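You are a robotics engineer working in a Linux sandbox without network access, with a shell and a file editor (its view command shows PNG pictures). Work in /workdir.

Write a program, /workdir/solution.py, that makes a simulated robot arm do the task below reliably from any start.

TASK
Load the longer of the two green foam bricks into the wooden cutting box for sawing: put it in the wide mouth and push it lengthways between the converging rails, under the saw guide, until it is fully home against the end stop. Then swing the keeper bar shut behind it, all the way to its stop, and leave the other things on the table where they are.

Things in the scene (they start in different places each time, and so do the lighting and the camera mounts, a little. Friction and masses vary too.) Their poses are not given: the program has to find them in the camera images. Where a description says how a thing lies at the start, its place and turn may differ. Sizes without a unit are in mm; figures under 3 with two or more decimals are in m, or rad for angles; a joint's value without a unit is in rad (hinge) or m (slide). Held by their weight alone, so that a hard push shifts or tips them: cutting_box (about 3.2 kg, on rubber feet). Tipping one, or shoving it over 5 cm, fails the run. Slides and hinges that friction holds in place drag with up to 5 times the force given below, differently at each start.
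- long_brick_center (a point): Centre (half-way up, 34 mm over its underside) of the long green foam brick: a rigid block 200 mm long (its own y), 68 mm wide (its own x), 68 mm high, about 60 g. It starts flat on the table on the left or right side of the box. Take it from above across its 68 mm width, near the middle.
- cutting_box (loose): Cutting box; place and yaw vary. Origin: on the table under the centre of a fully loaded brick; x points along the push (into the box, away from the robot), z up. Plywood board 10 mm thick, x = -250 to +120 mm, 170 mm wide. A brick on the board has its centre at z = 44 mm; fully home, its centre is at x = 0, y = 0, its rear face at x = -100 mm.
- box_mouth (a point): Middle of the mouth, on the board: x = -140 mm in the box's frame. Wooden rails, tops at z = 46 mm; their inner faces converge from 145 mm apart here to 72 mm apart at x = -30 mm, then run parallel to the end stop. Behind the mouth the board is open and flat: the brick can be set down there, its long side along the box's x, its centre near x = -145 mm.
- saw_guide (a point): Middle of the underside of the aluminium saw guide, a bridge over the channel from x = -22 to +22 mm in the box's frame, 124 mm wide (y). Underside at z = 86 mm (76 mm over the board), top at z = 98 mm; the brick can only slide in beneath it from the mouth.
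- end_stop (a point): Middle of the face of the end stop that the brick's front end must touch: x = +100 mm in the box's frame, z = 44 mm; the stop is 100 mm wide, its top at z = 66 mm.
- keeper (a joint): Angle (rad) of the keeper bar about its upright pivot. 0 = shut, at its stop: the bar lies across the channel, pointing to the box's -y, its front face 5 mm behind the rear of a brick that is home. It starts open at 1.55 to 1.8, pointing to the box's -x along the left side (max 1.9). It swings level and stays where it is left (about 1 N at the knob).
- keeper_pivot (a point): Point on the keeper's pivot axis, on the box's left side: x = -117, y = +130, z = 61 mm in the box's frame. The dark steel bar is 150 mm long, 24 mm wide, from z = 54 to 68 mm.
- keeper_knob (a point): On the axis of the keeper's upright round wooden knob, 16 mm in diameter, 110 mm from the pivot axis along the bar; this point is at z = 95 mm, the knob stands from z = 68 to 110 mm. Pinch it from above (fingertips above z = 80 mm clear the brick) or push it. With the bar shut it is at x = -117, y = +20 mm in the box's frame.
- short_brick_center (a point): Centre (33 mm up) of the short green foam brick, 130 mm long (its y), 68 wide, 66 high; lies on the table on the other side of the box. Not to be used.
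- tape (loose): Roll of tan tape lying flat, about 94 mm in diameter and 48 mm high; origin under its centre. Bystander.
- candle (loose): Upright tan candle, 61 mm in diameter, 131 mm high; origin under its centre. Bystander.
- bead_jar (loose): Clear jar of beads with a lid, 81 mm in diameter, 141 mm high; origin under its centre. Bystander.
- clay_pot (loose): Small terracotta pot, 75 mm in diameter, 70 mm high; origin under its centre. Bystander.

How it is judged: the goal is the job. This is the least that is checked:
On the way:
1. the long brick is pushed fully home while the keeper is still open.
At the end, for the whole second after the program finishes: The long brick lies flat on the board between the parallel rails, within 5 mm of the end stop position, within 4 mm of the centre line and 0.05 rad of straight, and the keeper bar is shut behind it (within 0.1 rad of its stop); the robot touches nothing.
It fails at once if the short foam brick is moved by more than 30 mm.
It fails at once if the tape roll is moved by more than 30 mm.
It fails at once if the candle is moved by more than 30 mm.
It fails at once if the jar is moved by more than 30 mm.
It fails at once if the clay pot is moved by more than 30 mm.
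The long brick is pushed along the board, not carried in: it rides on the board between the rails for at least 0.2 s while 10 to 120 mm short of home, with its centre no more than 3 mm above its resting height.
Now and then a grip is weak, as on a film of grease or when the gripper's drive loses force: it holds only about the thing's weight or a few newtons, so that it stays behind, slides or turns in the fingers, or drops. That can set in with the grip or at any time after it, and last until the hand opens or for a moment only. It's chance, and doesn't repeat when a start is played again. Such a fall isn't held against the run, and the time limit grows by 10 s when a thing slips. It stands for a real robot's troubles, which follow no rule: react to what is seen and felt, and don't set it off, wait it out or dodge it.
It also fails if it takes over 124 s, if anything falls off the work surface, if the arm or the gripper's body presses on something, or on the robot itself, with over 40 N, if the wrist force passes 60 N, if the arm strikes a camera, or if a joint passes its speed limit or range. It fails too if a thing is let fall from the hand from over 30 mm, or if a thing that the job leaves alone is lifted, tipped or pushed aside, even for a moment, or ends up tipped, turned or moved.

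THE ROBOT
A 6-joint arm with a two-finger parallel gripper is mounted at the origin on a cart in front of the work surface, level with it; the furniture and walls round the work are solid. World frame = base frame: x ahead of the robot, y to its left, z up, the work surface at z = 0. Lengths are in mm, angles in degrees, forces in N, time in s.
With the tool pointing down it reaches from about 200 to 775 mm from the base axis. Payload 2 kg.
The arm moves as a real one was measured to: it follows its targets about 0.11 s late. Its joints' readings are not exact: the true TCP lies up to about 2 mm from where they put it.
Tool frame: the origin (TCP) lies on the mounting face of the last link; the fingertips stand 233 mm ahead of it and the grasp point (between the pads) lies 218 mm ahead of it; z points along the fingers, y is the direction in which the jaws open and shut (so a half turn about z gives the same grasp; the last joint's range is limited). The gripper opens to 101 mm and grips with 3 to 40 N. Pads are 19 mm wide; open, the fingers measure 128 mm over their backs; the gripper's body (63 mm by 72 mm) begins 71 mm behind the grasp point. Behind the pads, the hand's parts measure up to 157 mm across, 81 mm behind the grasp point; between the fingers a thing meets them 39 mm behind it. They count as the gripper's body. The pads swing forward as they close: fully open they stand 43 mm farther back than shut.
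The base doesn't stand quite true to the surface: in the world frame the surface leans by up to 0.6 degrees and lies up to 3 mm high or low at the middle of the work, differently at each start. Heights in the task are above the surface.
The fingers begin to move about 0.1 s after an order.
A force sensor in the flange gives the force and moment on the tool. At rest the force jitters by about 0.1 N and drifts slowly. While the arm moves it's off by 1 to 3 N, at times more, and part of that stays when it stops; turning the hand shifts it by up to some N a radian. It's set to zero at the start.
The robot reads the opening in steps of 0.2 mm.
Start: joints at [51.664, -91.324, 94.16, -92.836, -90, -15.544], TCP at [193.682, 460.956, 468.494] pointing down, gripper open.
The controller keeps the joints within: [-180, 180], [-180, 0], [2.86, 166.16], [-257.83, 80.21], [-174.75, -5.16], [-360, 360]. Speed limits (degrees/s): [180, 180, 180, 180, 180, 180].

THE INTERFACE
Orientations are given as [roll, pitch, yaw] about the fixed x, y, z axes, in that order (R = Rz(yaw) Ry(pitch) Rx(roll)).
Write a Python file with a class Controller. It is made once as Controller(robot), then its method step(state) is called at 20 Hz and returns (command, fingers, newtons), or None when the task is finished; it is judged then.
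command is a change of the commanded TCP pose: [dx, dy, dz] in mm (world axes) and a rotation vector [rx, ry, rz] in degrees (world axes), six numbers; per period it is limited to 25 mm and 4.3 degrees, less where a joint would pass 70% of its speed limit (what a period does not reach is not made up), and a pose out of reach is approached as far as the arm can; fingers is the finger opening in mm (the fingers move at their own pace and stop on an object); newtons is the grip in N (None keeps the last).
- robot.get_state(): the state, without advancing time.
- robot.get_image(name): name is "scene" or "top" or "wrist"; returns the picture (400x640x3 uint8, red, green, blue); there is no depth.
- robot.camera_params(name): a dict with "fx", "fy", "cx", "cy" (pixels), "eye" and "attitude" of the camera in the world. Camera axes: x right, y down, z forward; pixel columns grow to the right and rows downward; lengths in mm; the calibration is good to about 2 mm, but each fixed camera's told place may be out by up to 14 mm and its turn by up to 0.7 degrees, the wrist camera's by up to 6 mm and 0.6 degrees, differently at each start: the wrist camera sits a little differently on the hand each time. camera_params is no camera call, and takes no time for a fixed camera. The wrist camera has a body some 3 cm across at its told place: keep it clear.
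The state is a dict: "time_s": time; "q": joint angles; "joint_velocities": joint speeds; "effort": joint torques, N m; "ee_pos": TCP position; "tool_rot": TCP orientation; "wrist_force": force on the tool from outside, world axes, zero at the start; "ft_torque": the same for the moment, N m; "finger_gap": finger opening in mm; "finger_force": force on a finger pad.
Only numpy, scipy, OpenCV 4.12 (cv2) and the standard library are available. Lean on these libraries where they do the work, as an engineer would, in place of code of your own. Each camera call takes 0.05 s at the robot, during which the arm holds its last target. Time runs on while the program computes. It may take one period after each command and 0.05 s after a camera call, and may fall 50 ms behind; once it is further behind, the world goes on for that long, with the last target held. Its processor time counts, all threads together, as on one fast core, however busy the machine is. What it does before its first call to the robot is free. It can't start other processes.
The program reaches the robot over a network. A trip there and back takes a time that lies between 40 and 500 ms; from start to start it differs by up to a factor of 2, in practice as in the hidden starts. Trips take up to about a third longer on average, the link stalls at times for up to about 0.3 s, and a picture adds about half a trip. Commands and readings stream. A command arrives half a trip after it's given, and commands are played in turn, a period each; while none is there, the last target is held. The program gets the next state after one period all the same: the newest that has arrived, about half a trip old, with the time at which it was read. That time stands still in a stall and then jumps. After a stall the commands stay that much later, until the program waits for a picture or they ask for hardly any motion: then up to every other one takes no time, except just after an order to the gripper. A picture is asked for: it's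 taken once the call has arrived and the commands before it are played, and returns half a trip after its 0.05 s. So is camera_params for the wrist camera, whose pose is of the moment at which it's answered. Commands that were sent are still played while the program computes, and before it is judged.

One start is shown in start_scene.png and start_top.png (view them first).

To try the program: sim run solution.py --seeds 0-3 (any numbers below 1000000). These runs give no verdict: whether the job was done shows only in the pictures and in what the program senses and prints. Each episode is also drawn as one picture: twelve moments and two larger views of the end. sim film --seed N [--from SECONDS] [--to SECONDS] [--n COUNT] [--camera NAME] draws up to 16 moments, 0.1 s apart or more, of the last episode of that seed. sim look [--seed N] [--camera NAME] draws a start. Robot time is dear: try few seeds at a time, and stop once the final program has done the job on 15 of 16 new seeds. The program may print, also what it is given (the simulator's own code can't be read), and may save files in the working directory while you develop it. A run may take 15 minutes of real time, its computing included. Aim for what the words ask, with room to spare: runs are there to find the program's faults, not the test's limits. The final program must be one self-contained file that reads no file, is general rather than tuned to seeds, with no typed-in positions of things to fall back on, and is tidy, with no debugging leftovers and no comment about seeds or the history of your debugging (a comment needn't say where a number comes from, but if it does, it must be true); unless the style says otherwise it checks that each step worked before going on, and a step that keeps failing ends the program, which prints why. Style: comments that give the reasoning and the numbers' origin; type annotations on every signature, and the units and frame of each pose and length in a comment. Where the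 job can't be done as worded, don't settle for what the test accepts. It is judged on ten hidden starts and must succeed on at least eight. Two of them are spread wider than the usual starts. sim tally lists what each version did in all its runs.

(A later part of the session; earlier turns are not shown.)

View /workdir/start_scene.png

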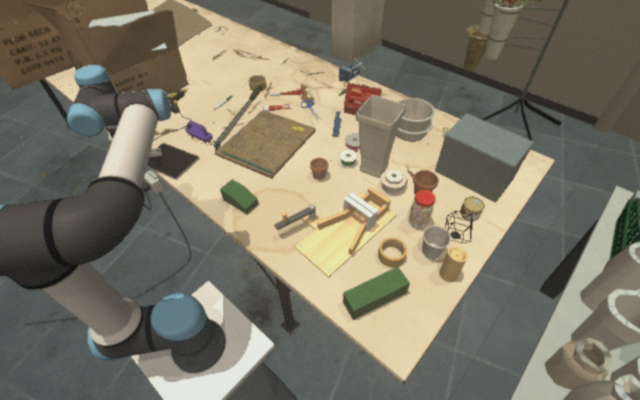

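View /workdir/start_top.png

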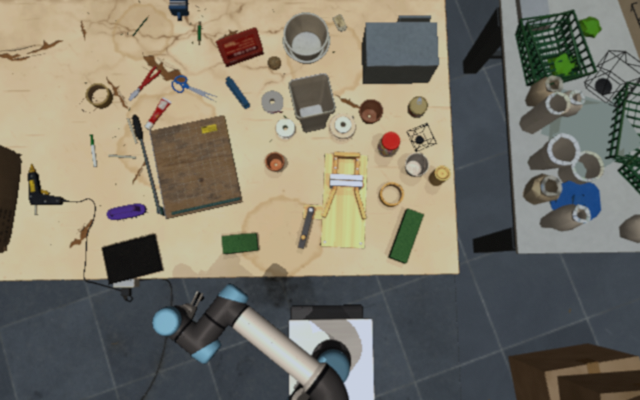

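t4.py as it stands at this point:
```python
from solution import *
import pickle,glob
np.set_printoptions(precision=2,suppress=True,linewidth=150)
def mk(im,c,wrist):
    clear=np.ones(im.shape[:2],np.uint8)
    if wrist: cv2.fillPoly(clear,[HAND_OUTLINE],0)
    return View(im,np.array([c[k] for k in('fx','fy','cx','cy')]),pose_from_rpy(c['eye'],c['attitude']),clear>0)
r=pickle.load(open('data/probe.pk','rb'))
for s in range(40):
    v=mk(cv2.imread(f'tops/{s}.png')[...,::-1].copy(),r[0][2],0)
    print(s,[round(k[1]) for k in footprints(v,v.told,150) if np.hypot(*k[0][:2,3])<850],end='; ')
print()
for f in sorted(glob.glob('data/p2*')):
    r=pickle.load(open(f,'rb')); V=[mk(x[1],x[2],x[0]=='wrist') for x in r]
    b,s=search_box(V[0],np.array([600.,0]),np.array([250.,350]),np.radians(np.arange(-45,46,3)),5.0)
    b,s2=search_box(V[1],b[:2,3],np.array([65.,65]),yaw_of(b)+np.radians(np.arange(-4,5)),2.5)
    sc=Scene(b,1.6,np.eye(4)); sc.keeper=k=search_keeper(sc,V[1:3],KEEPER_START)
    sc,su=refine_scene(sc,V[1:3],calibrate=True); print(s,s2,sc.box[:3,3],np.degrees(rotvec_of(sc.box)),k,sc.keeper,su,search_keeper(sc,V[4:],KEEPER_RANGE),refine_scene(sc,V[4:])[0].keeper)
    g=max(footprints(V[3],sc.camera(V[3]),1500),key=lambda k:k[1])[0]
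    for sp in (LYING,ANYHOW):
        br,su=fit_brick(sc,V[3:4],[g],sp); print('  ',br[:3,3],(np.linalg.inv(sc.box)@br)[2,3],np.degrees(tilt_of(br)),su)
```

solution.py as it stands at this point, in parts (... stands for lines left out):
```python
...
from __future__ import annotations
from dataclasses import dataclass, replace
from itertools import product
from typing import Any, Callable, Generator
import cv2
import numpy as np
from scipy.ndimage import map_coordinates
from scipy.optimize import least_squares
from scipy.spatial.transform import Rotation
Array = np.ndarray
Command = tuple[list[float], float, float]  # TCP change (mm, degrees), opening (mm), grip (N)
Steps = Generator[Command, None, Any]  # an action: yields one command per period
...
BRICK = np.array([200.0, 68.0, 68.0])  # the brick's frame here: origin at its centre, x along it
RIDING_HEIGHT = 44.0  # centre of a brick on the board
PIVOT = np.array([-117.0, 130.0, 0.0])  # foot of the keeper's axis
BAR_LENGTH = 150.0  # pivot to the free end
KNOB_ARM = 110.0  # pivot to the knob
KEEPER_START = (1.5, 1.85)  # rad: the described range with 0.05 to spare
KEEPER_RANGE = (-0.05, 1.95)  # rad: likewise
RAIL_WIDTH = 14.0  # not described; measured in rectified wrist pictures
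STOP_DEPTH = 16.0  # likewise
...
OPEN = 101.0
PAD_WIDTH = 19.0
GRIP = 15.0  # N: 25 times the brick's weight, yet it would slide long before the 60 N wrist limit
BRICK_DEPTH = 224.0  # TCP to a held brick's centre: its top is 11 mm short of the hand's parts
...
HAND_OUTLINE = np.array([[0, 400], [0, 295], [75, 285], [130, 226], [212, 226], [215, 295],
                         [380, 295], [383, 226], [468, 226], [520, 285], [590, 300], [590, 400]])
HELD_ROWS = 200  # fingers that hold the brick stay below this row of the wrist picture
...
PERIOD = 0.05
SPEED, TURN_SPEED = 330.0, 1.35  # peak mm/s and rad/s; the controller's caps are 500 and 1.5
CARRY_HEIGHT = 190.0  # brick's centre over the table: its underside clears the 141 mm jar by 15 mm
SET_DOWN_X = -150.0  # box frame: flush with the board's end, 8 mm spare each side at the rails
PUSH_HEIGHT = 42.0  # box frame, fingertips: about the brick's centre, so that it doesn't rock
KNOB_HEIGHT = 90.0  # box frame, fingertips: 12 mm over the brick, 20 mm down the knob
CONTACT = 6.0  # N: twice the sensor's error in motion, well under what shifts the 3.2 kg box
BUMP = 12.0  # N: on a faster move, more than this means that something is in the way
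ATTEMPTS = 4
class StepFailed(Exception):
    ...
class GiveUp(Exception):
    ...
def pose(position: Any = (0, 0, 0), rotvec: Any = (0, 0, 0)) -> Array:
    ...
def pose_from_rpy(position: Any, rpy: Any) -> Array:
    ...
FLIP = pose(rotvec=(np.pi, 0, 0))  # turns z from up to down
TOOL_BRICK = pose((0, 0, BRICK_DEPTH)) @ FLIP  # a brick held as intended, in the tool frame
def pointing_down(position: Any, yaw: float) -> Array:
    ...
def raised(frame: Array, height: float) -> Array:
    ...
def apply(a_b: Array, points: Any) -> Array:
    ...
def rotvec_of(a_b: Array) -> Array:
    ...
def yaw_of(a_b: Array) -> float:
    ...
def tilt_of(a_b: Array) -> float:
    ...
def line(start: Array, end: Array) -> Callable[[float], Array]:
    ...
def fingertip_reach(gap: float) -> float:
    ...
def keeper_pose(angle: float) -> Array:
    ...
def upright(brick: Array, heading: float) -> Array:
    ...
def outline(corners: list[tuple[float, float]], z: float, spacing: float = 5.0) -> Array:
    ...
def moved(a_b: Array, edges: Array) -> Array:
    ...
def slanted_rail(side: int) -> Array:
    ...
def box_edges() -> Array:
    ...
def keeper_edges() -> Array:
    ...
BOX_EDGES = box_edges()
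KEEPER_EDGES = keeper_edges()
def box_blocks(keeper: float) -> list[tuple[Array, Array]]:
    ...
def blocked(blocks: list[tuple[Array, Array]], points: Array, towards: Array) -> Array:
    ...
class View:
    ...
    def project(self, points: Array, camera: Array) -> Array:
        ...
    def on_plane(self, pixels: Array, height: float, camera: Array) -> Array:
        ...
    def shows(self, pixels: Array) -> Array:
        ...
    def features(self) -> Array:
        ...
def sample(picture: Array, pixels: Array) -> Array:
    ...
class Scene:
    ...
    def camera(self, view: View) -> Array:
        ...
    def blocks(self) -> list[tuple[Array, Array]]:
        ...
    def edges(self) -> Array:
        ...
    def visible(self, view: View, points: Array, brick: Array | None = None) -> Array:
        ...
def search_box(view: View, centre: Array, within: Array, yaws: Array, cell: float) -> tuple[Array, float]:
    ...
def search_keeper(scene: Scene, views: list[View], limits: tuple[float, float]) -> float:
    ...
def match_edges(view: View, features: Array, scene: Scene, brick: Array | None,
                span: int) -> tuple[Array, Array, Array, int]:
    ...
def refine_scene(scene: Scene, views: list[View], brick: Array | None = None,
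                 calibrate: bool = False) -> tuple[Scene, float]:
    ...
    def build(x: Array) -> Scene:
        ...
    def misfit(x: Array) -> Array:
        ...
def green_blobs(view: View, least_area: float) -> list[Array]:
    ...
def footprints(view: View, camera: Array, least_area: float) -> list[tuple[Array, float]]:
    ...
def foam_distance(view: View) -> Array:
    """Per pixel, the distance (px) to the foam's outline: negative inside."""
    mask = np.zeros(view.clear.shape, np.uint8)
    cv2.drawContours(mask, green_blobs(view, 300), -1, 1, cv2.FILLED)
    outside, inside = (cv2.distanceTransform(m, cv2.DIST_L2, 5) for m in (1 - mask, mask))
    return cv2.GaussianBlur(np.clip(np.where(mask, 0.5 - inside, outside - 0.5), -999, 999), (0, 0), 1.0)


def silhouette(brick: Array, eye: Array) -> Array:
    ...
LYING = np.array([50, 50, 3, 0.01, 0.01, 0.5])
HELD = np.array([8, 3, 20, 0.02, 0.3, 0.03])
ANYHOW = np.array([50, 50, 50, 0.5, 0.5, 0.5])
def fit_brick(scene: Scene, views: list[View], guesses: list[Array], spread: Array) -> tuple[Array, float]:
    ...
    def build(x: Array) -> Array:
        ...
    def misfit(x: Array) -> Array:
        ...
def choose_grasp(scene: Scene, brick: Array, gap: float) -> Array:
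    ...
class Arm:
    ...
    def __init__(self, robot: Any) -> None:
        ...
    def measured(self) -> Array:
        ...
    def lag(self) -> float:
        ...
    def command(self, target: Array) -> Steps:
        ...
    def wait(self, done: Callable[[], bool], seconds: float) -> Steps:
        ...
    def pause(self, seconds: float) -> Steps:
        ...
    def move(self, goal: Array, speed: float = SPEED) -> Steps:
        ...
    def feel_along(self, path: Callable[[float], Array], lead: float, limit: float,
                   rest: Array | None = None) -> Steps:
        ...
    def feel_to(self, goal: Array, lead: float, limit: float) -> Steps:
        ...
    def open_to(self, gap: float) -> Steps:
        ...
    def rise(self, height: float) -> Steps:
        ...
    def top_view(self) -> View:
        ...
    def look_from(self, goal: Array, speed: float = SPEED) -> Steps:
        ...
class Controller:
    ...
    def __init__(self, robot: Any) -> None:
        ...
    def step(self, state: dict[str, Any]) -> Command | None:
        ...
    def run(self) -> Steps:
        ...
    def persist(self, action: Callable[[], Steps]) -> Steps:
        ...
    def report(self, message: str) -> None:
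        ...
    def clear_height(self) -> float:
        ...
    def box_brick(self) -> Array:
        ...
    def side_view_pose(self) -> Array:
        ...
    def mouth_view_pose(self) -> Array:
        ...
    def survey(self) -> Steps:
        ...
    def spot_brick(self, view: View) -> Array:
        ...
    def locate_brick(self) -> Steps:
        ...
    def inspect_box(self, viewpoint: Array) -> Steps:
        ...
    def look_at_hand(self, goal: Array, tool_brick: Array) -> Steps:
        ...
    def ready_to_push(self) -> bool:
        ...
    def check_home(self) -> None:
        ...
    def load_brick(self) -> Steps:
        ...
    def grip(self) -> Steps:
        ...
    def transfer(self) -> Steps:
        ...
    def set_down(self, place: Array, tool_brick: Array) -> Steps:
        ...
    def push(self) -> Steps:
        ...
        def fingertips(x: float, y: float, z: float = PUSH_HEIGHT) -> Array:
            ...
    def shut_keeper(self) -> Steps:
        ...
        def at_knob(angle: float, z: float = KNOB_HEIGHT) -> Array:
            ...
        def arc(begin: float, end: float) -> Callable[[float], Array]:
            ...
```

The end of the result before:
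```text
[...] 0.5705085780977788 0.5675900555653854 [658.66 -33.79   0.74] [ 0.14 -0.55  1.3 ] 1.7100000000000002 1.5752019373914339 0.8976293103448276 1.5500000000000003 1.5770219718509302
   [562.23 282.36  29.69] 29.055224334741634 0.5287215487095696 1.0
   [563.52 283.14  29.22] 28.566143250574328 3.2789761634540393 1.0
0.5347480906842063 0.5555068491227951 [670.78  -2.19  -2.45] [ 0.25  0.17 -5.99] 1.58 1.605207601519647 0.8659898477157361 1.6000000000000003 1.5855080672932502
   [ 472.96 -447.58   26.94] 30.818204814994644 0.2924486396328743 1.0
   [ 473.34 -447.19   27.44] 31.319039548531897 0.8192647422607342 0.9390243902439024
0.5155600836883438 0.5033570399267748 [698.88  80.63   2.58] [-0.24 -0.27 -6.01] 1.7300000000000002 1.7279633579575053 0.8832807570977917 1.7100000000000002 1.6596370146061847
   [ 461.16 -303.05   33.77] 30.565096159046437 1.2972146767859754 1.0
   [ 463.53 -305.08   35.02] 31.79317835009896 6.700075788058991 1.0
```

```bash
cd /workdir; python3 - <<'E'
s=open('solution.py').read()
s=s.replace('''    """Per pixel, the distance (px) to the foam's outline: negative inside."""''','''    """Per pixel, the distance (px) to the foam's outline: negative inside. Mixed pixels at the
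    rim fail the colour test, so the outline lies about 0.7 px outside the mask."""''')
s=s.replace('''    return cv2.GaussianBlur(np.clip(np.where(mask, 0.5 - inside, outside - 0.5), -999, 999), (0, 0), 1.0)''','''    distance = np.clip(np.where(mask, 0.5 - inside, outside - 0.5), -999, 999)
    return cv2.GaussianBlur(distance, (0, 0), 1.0) - 0.7''')
open('solution.py','w').write(s)
E
python3 t4.py | tail -9; cat solution.py dbg_tail.py > dbg.py; sim run dbg.py --seeds 1
```

```text
0.5705085780977788 0.5675900555653854 [658.66 -33.79   0.74] [ 0.14 -0.55  1.3 ] 1.7100000000000002 1.5752019373914339 0.8976293103448276 1.5500000000000003 1.5770219718509302
   [562.4  281.64  34.02] 33.38230959774943 1.30980422008235 1.0
   [563.8  282.19  34.04] 33.389244428756015 3.9683442981780903 1.0
0.5347480906842063 0.5555068491227951 [670.78  -2.19  -2.45] [ 0.25  0.17 -5.99] 1.58 1.605207601519647 0.8659898477157361 1.6000000000000003 1.5855080672932502
   [ 474.78 -447.7    32.82] 36.7131943859864 0.12280308881298625 1.0
   [ 474.69 -447.49   32.71] 36.59568250140776 0.5345983129552567 1.0
0.5155600836883438 0.5033570399267748 [698.88  80.63   2.58] [-0.24 -0.27 -6.01] 1.7300000000000002 1.7279633579575053 0.8832807570977917 1.7100000000000002 1.6596370146061847
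   [ 461.33 -302.79   37.11] 33.89630475716031 0.5760010593684899 1.0
   [ 462.2  -303.57   37.51] 34.29639293955409 2.716583007392099 1.0
seed 1: ran (74.76 s, 0.93 s of it while the program computed)
  peaks (forces smoothed over 0.04 s; joint_speed as a share of its limit): {'wrist_N': 13.86, 'joint_speed': 0.57}
  printed:
       scene d [ 0.3 -0.7 -1. ] [ 0.29  0.35 -0.28] k 1.75 1.8 sup 0.88 [ 3.5 -2.1 -2. ]
      6.9 s  box at [696.7 -19.4  -1. ] mm, 88% of its edges match
       fit 1 50.0 d [-1.  -0.2 -1.7] [-0.5  0.8  0.1] sup 1.0
       feel 10.4-12.4 lead 12.0 -> None [-3.5 -0.4  0.8]
       fit 1 8.0 d [-0.6  0.6  1.5] [-0.3 -1.1 -0. ] sup 1.0
       fit 1 8.0 d [-0.3 -0.3  1.1] [-0.4  0.7  0.1] sup 1.0
       feel 18.4-20.9 lead 10.0 -> None [-3.2 -0.2 -1. ]
       feel 20.9-22.4 lead 1.5 -> 0.4 [-3.5  1.   6.4]
       fit 1 50.0 d [ 1.  -0.6 -5.1] [-2.1  1.5 -0.5] sup 1.0
       scene d [0.7 1.5 0. ] [-0.    0.    0.07] k 1.81 1.791 sup 0.94
     25.1 s  brick at [-149.8   -1.8   38.9] mm, -0.010 rad in the box; keeper at 1.791 rad
       feel 26.6-28.9 lead 15.0 -> None [-2.9  0.6 -0.3]
       feel 28.9-34.8 lead 14.0 -> None [-3.3 -0.7 -0.3]
       feel 34.8-35.5 lead 1.5 -> 0.09 [-11.9  -2.6   4.7]
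       fit 1 50.0 d [  3.5   0.9 -12.3] [-0.8 -0.6  0.3] sup 1.0
       scene d [-0.2  0.2 -0. ] [-0.   -0.    0.01] k 1.79 1.79 sup 0.94
     38.1 s  brick at [-0.3  0.7 31.7] mm, 0.005 rad in the box; keeper at 1.790 rad
       feel 39.5-41.6 lead 10.0 -> None [-3.9  0.5  0.1]
       feel 42.1-48.4 lead 16.0 -> None [0.4 1.3 0.8]
       feel 48.4-50.0 lead 1.5 -> 0.28 [-8.9  0.4  5.6]
       fit 1 50.0 d [ -0.8 -17.5   8.6] [-1.7 -0.6 -0.8] sup 0.6
       scene d [-1.  -1.8  0. ] [-0.   -0.   -0.11] k 0.01 -0.003 sup 0.94
     52.4 s  failed: the brick doesn't lie flat on the board
       feel 53.8-55.8 lead 10.0 -> None [1.2 1.9 0.4]
       feel 56.3-57.0 lead 1.5 -> 0.1 [-9.4  1.6  6. ]
       fit 1 50.0 d [ -0.9 -17.2   9. ] [-2.1 -0.3 -0.6] sup 0.61
       scene d [0.  0.1 0. ] [-0.   -0.    0.02] k 0.0 -0.003 sup 0.94
     59.4 s  failed: the brick doesn't lie flat on the board
       feel 60.8-62.8 lead 10.0 -> None [ 2.2  1.  -0.4]
       feel 63.3-64.0 lead 1.5 -> 0.09 [-7.6  1.9  5.3]
       fit 1 50.0 d [ -1.  -17.2   9. ] [-2.  -0.1 -0.7] sup 0.61
       scene d [0.  0.1 0. ] [-0.   -0.    0.03] k 0.0 -0.003 sup 0.95
     66.4 s  failed: the brick doesn't lie flat on the board
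       feel 67.7-69.7 lead 10.0 -> None [ 1.4  1.9 -0.1]
       feel 70.2-70.9 lead 1.5 -> 0.1 [-8.7  1.6  5.5]
       fit 1 50.0 d [ -0.9 -17.2   9. ] [-1.9 -0.2 -0.7] sup 0.61
       scene d [ 0. -0.  0.] [ 0.   -0.   -0.01] k 0.0 -0.002 sup 0.95
     73.3 s  failed: the brick doesn't lie flat on the board
     73.3 s  giving up: shut_keeper failed 4 times
    data/run_696_-19.pk
seed 1 drawn, picture: /workdir/pics/film_5_1.png
1 run
```

```bash
cd /workdir; cat > show.py <<'E'
from solution import *
import pickle,sys
L=pickle.load(open(sys.argv[1],'rb')); ims=[]
for i,(t,rgb,K,told,clear,tg) in enumerate(L['views'][:12]):
    v=View(rgb,K,told,clear); im=rgb[...,::-1].copy()
    cv2.drawContours(im,green_blobs(v,300),-1,(0,255,255),1)
    for k,j,b,box,kp,m in L['ev']:
        if j!=i: continue
        sc=Scene(box,kp,m); cam=sc.camera(v)
        p=sc.edges()[:,:3] if k=='scene' else apply(b,silhouette(b,cam[:3,3]))
        p=p[sc.visible(v,p,b if k=='scene' else None)]
        for q in v.project(p,cam): cv2.circle(im,(int(round(q[0])),int(round(q[1]))),1,(255,0,0) if k=='scene' else (0,0,255),-1)
    cv2.putText(im,'%.1f'%t,(5,390),0,.7,(255,0,255),2); ims.append(im)
while len(ims)%3: ims.append(ims[0]*0)
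cv2.imwrite('m.png',np.vstack([np.hstack(ims[i:i+3]) for i in range(0,len(ims),3)]))
E
python3 show.py data/run_696_-19.pk
```

View /workdir/m.png

View /workdir/pics/film_5_1.png

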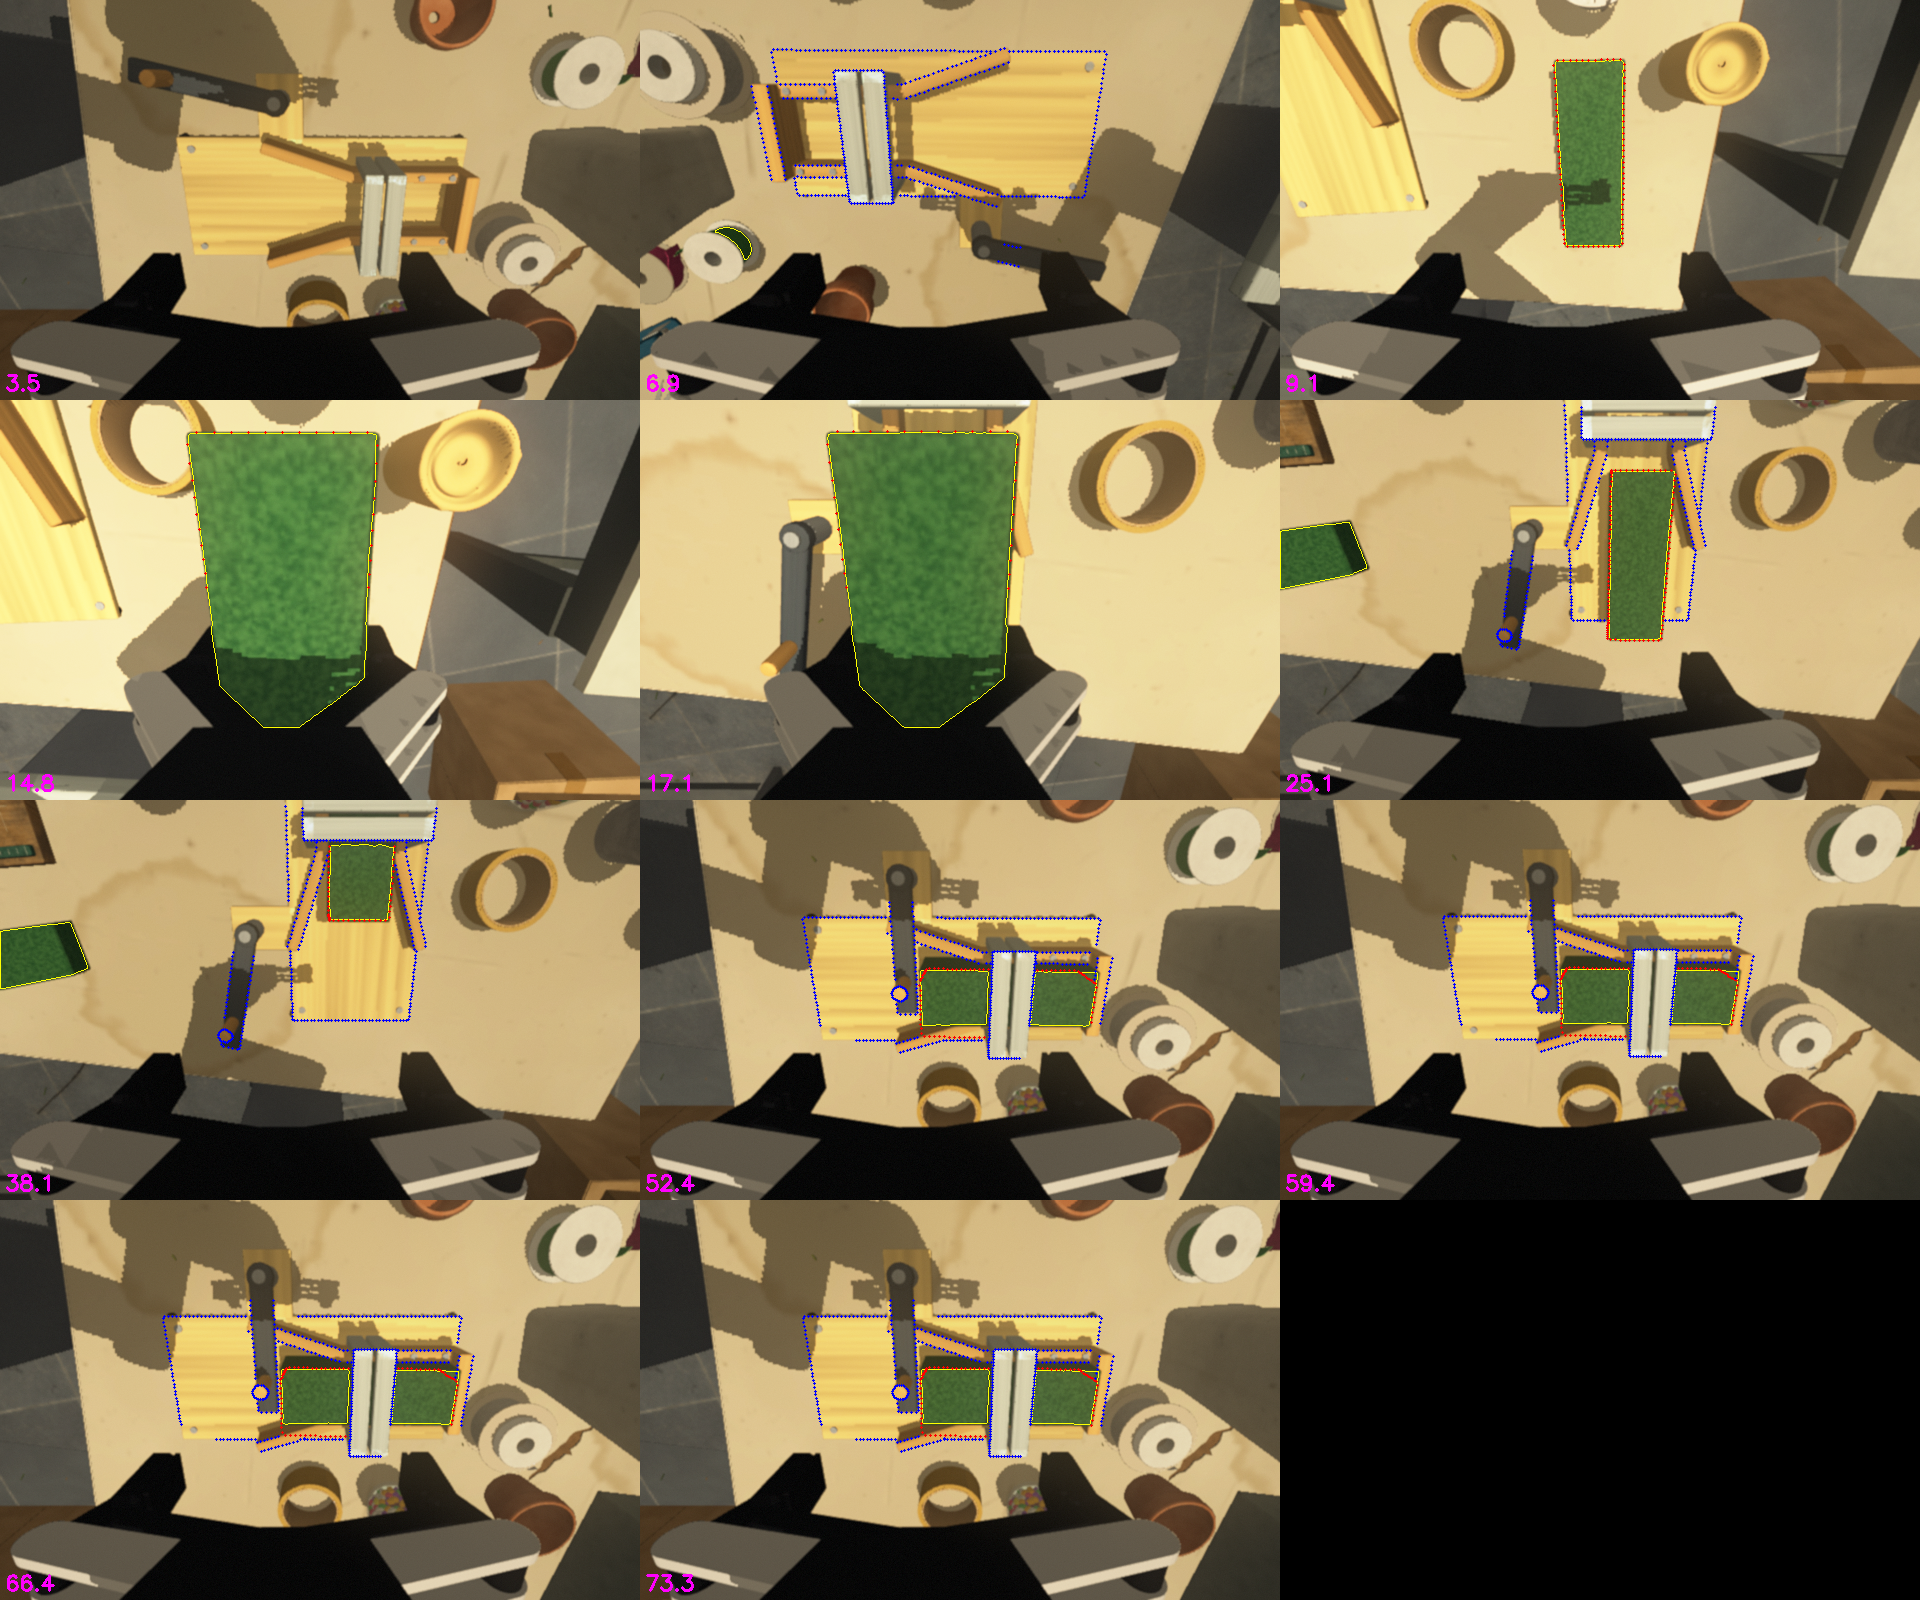

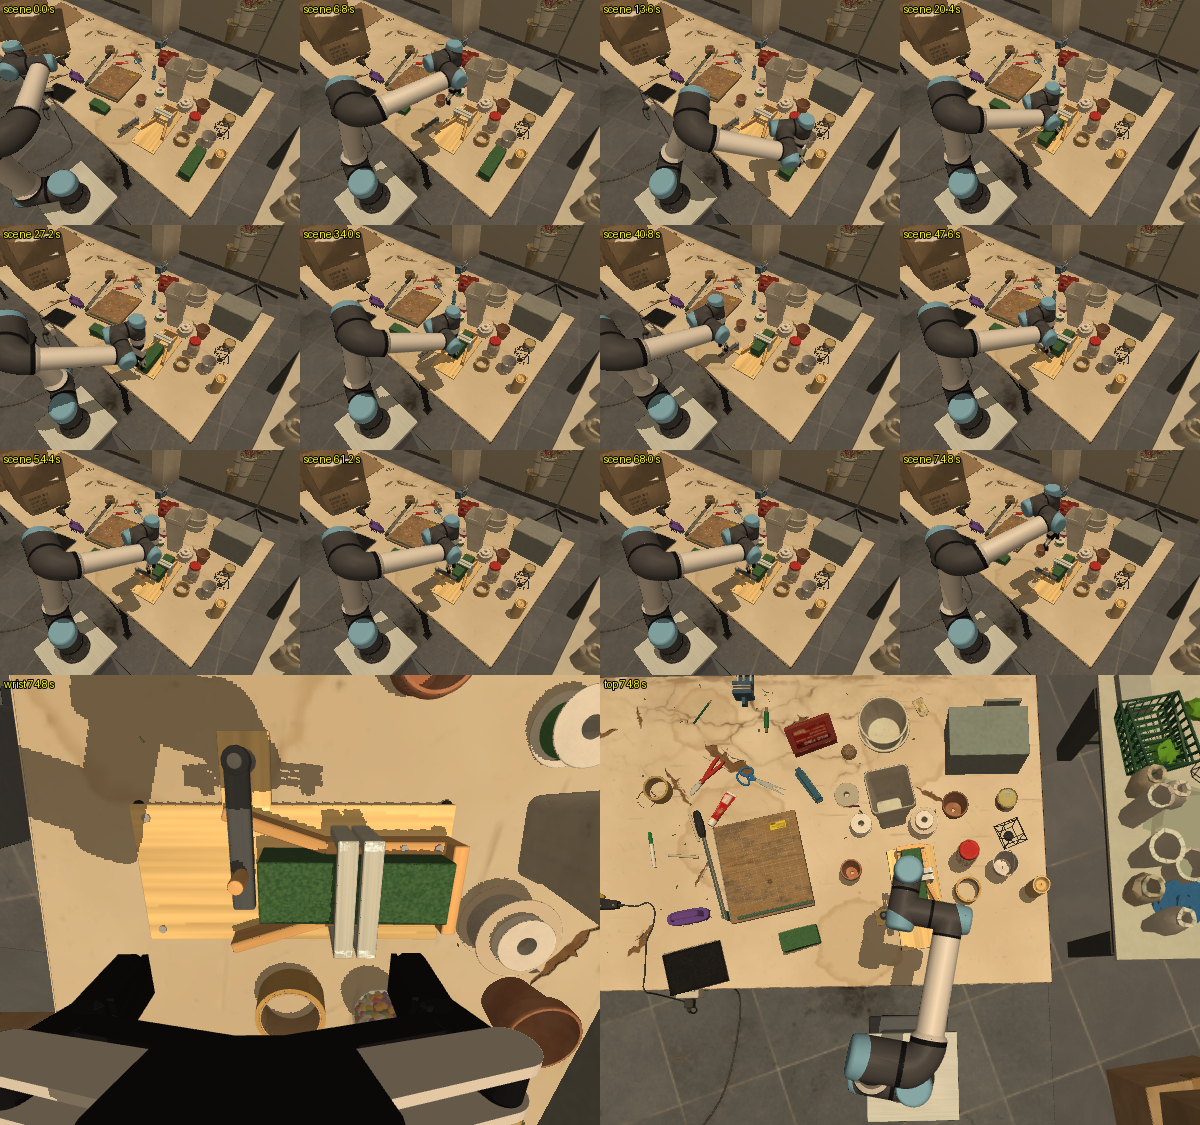

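```bash
cd /workdir; cat > t5.py <<'E'
from solution import *
import pickle
np.set_printoptions(precision=1,suppress=True,linewidth=170)
L=pickle.load(open('data/run_696_-19.pk','rb'))
im=cv2.GaussianBlur(L['views'][7][1].astype(np.float32),(0,0),.8)
print('side',im[158:172:2,310]); print('bar',im[100:200:30,258],'fingers',im[280,160],im[280,430],im[360,300],'pivot',im[70,250])
T=np.array(L['trace'])
for a,b in ((20.5,23.2),(33.8,36.2),(47.6,50.8)):
    print(T[(T[:,0]>a)&(T[:,0]<b)][::3])
T=T[(T[:,0]>11.8)&(T[:,0]<14)];print(T[::2,[0,7,8]].T)
E
python3 t5.py
```

```text
side [[64.7 62.1 33.1]
 [51.1 53.6 28.6]
 [51.3 53.4 29.3]
 [51.7 53.9 29.6]
 [50.3 53.5 29. ]
 [49.8 53.6 29. ]
 [57.7 70.  35.4]]
bar [[ 64.3  57.   43.7]
 [ 99.7  93.8  78.5]
 [ 97.1  92.   76.5]
 [242.8 193.8  93.8]] fingers [6.1 5.9 5.6] [39.  34.2 23.7] [7.  7.7 7.4] pivot [59.1 53.4 42. ]
[[ 20.6 553.2 -45.9 276.5  -2.6  -0.5  -0.1  67.7  17.9 553.2 -45.9 269.5]
 [ 20.7 553.2 -45.9 273.4  -3.1  -0.5   0.6  67.7  17.9 553.2 -45.9 269.2]
 [ 20.9 553.2 -45.9 270.4  -3.4  -0.6  -1.3  67.7  17.9 553.2 -45.9 269.2]
 [ 21.  553.2 -45.9 269.2  -3.   -0.   -0.7  67.7  17.9 553.2 -45.9 268.6]
 [ 21.1 553.2 -45.9 269.1  -3.   -0.3  -0.8  67.7  17.9 553.2 -45.9 268. ]
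 [ 21.3 553.2 -45.9 268.8  -3.1   0.2  -0.5  67.7  17.9 553.2 -45.9 267.7]
 [ 21.4 553.2 -45.9 268.2  -3.4  -0.2  -0.4  67.7  17.9 553.2 -45.9 267.2]
 [ 21.6 553.2 -45.9 267.7  -3.1  -0.1  -0.2  67.7  17.9 553.2 -45.9 266.7]
 [ 21.8 553.2 -45.9 267.3  -3.2  -0.   -0.1  67.7  17.9 553.2 -45.9 266.2]
 [ 21.9 553.2 -45.9 266.8  -3.2   0.1   0.1  67.7  17.9 553.2 -45.9 265.7]
 [ 22.1 553.2 -45.9 266.3  -3.   -0.3  -0.2  67.7  17.9 553.2 -45.9 265.3]
 [ 22.2 553.3 -45.9 265.9  -2.9  -0.1   1.4  67.7  18.  553.2 -45.9 264.9]
 [ 22.4 553.3 -45.9 265.6  -2.5   0.6   4.   67.7  18.1 553.2 -45.9 265.1]
 [ 22.5 553.3 -45.8 265.4  -5.    1.4   9.3  67.7  18.5 553.2 -45.9 265.6]
 [ 22.6 553.3 -45.8 265.4  -3.5   0.8   5.5  67.7  18.2 553.2 -45.9 265.6]
 [ 22.8 553.2 -45.9 265.6  -3.1   0.3   0.9  73.7   0.  553.2 -45.9 265.6]
 [ 22.9 553.2 -45.9 265.6  -2.6   0.3   0.8  87.9   0.  553.2 -45.9 266. ]
 [ 23.1 553.2 -45.9 265.6  -2.9   0.2   0.8  87.9   0.  553.2 -45.9 279.8]]
[[ 33.9 562.  -40.3 273.4  -3.5  -0.   -0.5  24.    0.1 571.6 -38.7 273.3]
 [ 34.  565.9 -39.7 273.3  -2.7  -1.2   0.1  24.    0.1 575.7 -38.1 273.3]
 [ 34.1 570.3 -39.  273.3  -3.5   0.3  -0.3  24.    0.1 580.  -37.4 273.3]
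 [ 34.3 574.3 -38.3 273.3  -3.7  -0.8   0.1  24.    0.1 584.1 -36.7 273.2]
 [ 34.5 578.7 -37.6 273.3  -3.5  -0.3   0.1  24.    0.1 585.9 -36.5 273.2]
 [ 34.6 582.9 -37.  273.2  -3.5  -0.3   0.2  24.    0.1 585.9 -36.5 273.2]
 [ 34.7 585.5 -36.5 273.2  -3.6  -0.3  -0.7  24.    0.1 585.9 -36.5 273.2]
 [ 34.9 585.9 -36.5 273.2  -3.2  -0.4  -0.5  24.    0.1 586.7 -36.3 273.2]
 [ 35.  585.9 -36.5 273.2  -3.5  -0.6  -0.5  24.    0.1 587.1 -36.3 273.2]
 [ 35.2 586.5 -36.4 273.2  -5.4  -0.6   1.1  24.    1.1 587.5 -36.2 273.2]
 [ 35.4 586.9 -36.4 273.2  -8.7  -1.7   2.9  24.    2.8 587.9 -36.1 273.2]
 [ 35.5 587.1 -36.4 273.1 -11.9  -2.6   4.7  24.    4.3 586.8 -36.3 273.2]
 [ 35.6 587.4 -36.4 273.1 -14.6  -3.2   6.1  24.    5.6 584.5 -36.7 273.2]
 [ 35.8 586.8 -36.5 273.2  -7.6  -1.9   2.   24.    2.  580.1 -37.4 273.3]
 [ 36.  585.4 -36.6 273.2  -3.3  -0.    0.9  24.    0.  579.  -37.5 273.3]
 [ 36.1 581.4 -37.1 273.2  -3.5   0.1  -0.7  24.    0.  579.  -37.5 280.3]]
[[ 47.6 556.1 -18.2 322.   -0.3   0.1  -0.2  19.1   0.6 567.3 -18.4 322. ]
 [ 47.8 560.9 -18.4 322.   -0.2   1.4   0.5  19.1   0.6 572.1 -18.1 321.9]
 [ 47.9 565.8 -18.4 321.9   0.5   0.9   0.6  19.1   0.6 576.9 -17.6 321.9]
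 [ 48.1 570.6 -18.2 321.9   0.8   0.1   0.3  19.1   0.6 577.2 -17.6 321.9]
 [ 48.2 575.3 -17.8 321.9   0.4   1.    0.5  19.1   0.6 577.2 -17.6 321.9]
 [ 48.4 577.  -17.6 321.9   0.4   1.3   0.8  19.1   0.5 577.5 -17.5 321.9]
 [ 48.5 577.2 -17.6 321.9   0.4   1.3   0.7  19.1   0.5 578.2 -17.4 321.9]
 [ 48.7 577.3 -17.6 321.9   0.4   1.1   0.1  19.1   0.6 578.5 -17.4 321.9]
 [ 48.8 578.  -17.5 321.9   0.5   1.    0.9  19.1   0.6 578.9 -17.3 321.9]
 [ 49.  578.4 -17.5 321.9   0.5   0.9   0.8  19.1   0.5 579.4 -17.3 321.9]
 [ 49.1 578.8 -17.4 321.9   0.5   0.6   1.   19.1   0.6 579.8 -17.2 321.9]
 [ 49.3 579.2 -17.3 321.9   0.4   1.4   0.4  19.1   0.5 580.3 -17.2 321.9]
 [ 49.4 579.7 -17.3 321.9   0.4   0.8  -0.2  19.1   0.5 580.7 -17.1 321.9]
 [ 49.6 580.  -17.2 321.8  -1.6   0.8   1.2  19.1   1.5 581.1 -17.  321.9]
 [ 49.7 580.4 -17.2 321.8  -4.2  -0.1   3.4  19.1   2.9 581.5 -17.  321.9]
 [ 49.9 580.7 -17.1 321.7  -6.7   0.1   4.8  19.1   4.2 581.2 -17.  321.9]
 [ 50.  581.  -17.  321.7  -9.8   0.4   6.2  19.1   5.5 580.7 -17.1 321.9]
 [ 50.2 581.  -17.1 321.7  -9.    0.1   5.7  19.3   5.1 580.7 -17.1 321.9]
 [ 50.3 580.7 -17.1 321.9   0.9   2.1   0.6  25.4   0.  580.7 -17.1 321.9]
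 [ 50.5 580.7 -17.1 321.9   1.1   2.    1.   40.    0.  580.7 -17.1 323.8]
 [ 50.6 580.7 -17.1 321.9   1.    2.    0.9  40.    0.  580.7 -17.1 343.6]
 [ 50.8 580.6 -17.1 323.    1.7   1.9   0.1  40.    0.  580.7 -17.1 375.7]]
[[11.8 11.9 12.  12.1 12.2 12.3 12.4 12.5 12.6 12.7 12.8 12.9 13.  13.1 13.2 13.3 13.4 13.5 13.6 13.7 13.8 13.9]
 [86.  86.  86.  86.  86.  86.  86.  86.  86.  85.6 73.7 67.7 67.7 67.7 67.7 67.7 67.7 67.7 67.7 67.7 67.7 67.7]
 [ 0.   0.   0.   0.   0.   0.   0.   0.   0.   0.   0.  17.8 17.8 17.8 17.8 17.8 17.8 17.9 17.9 17.9 17.9 17.9]]
```

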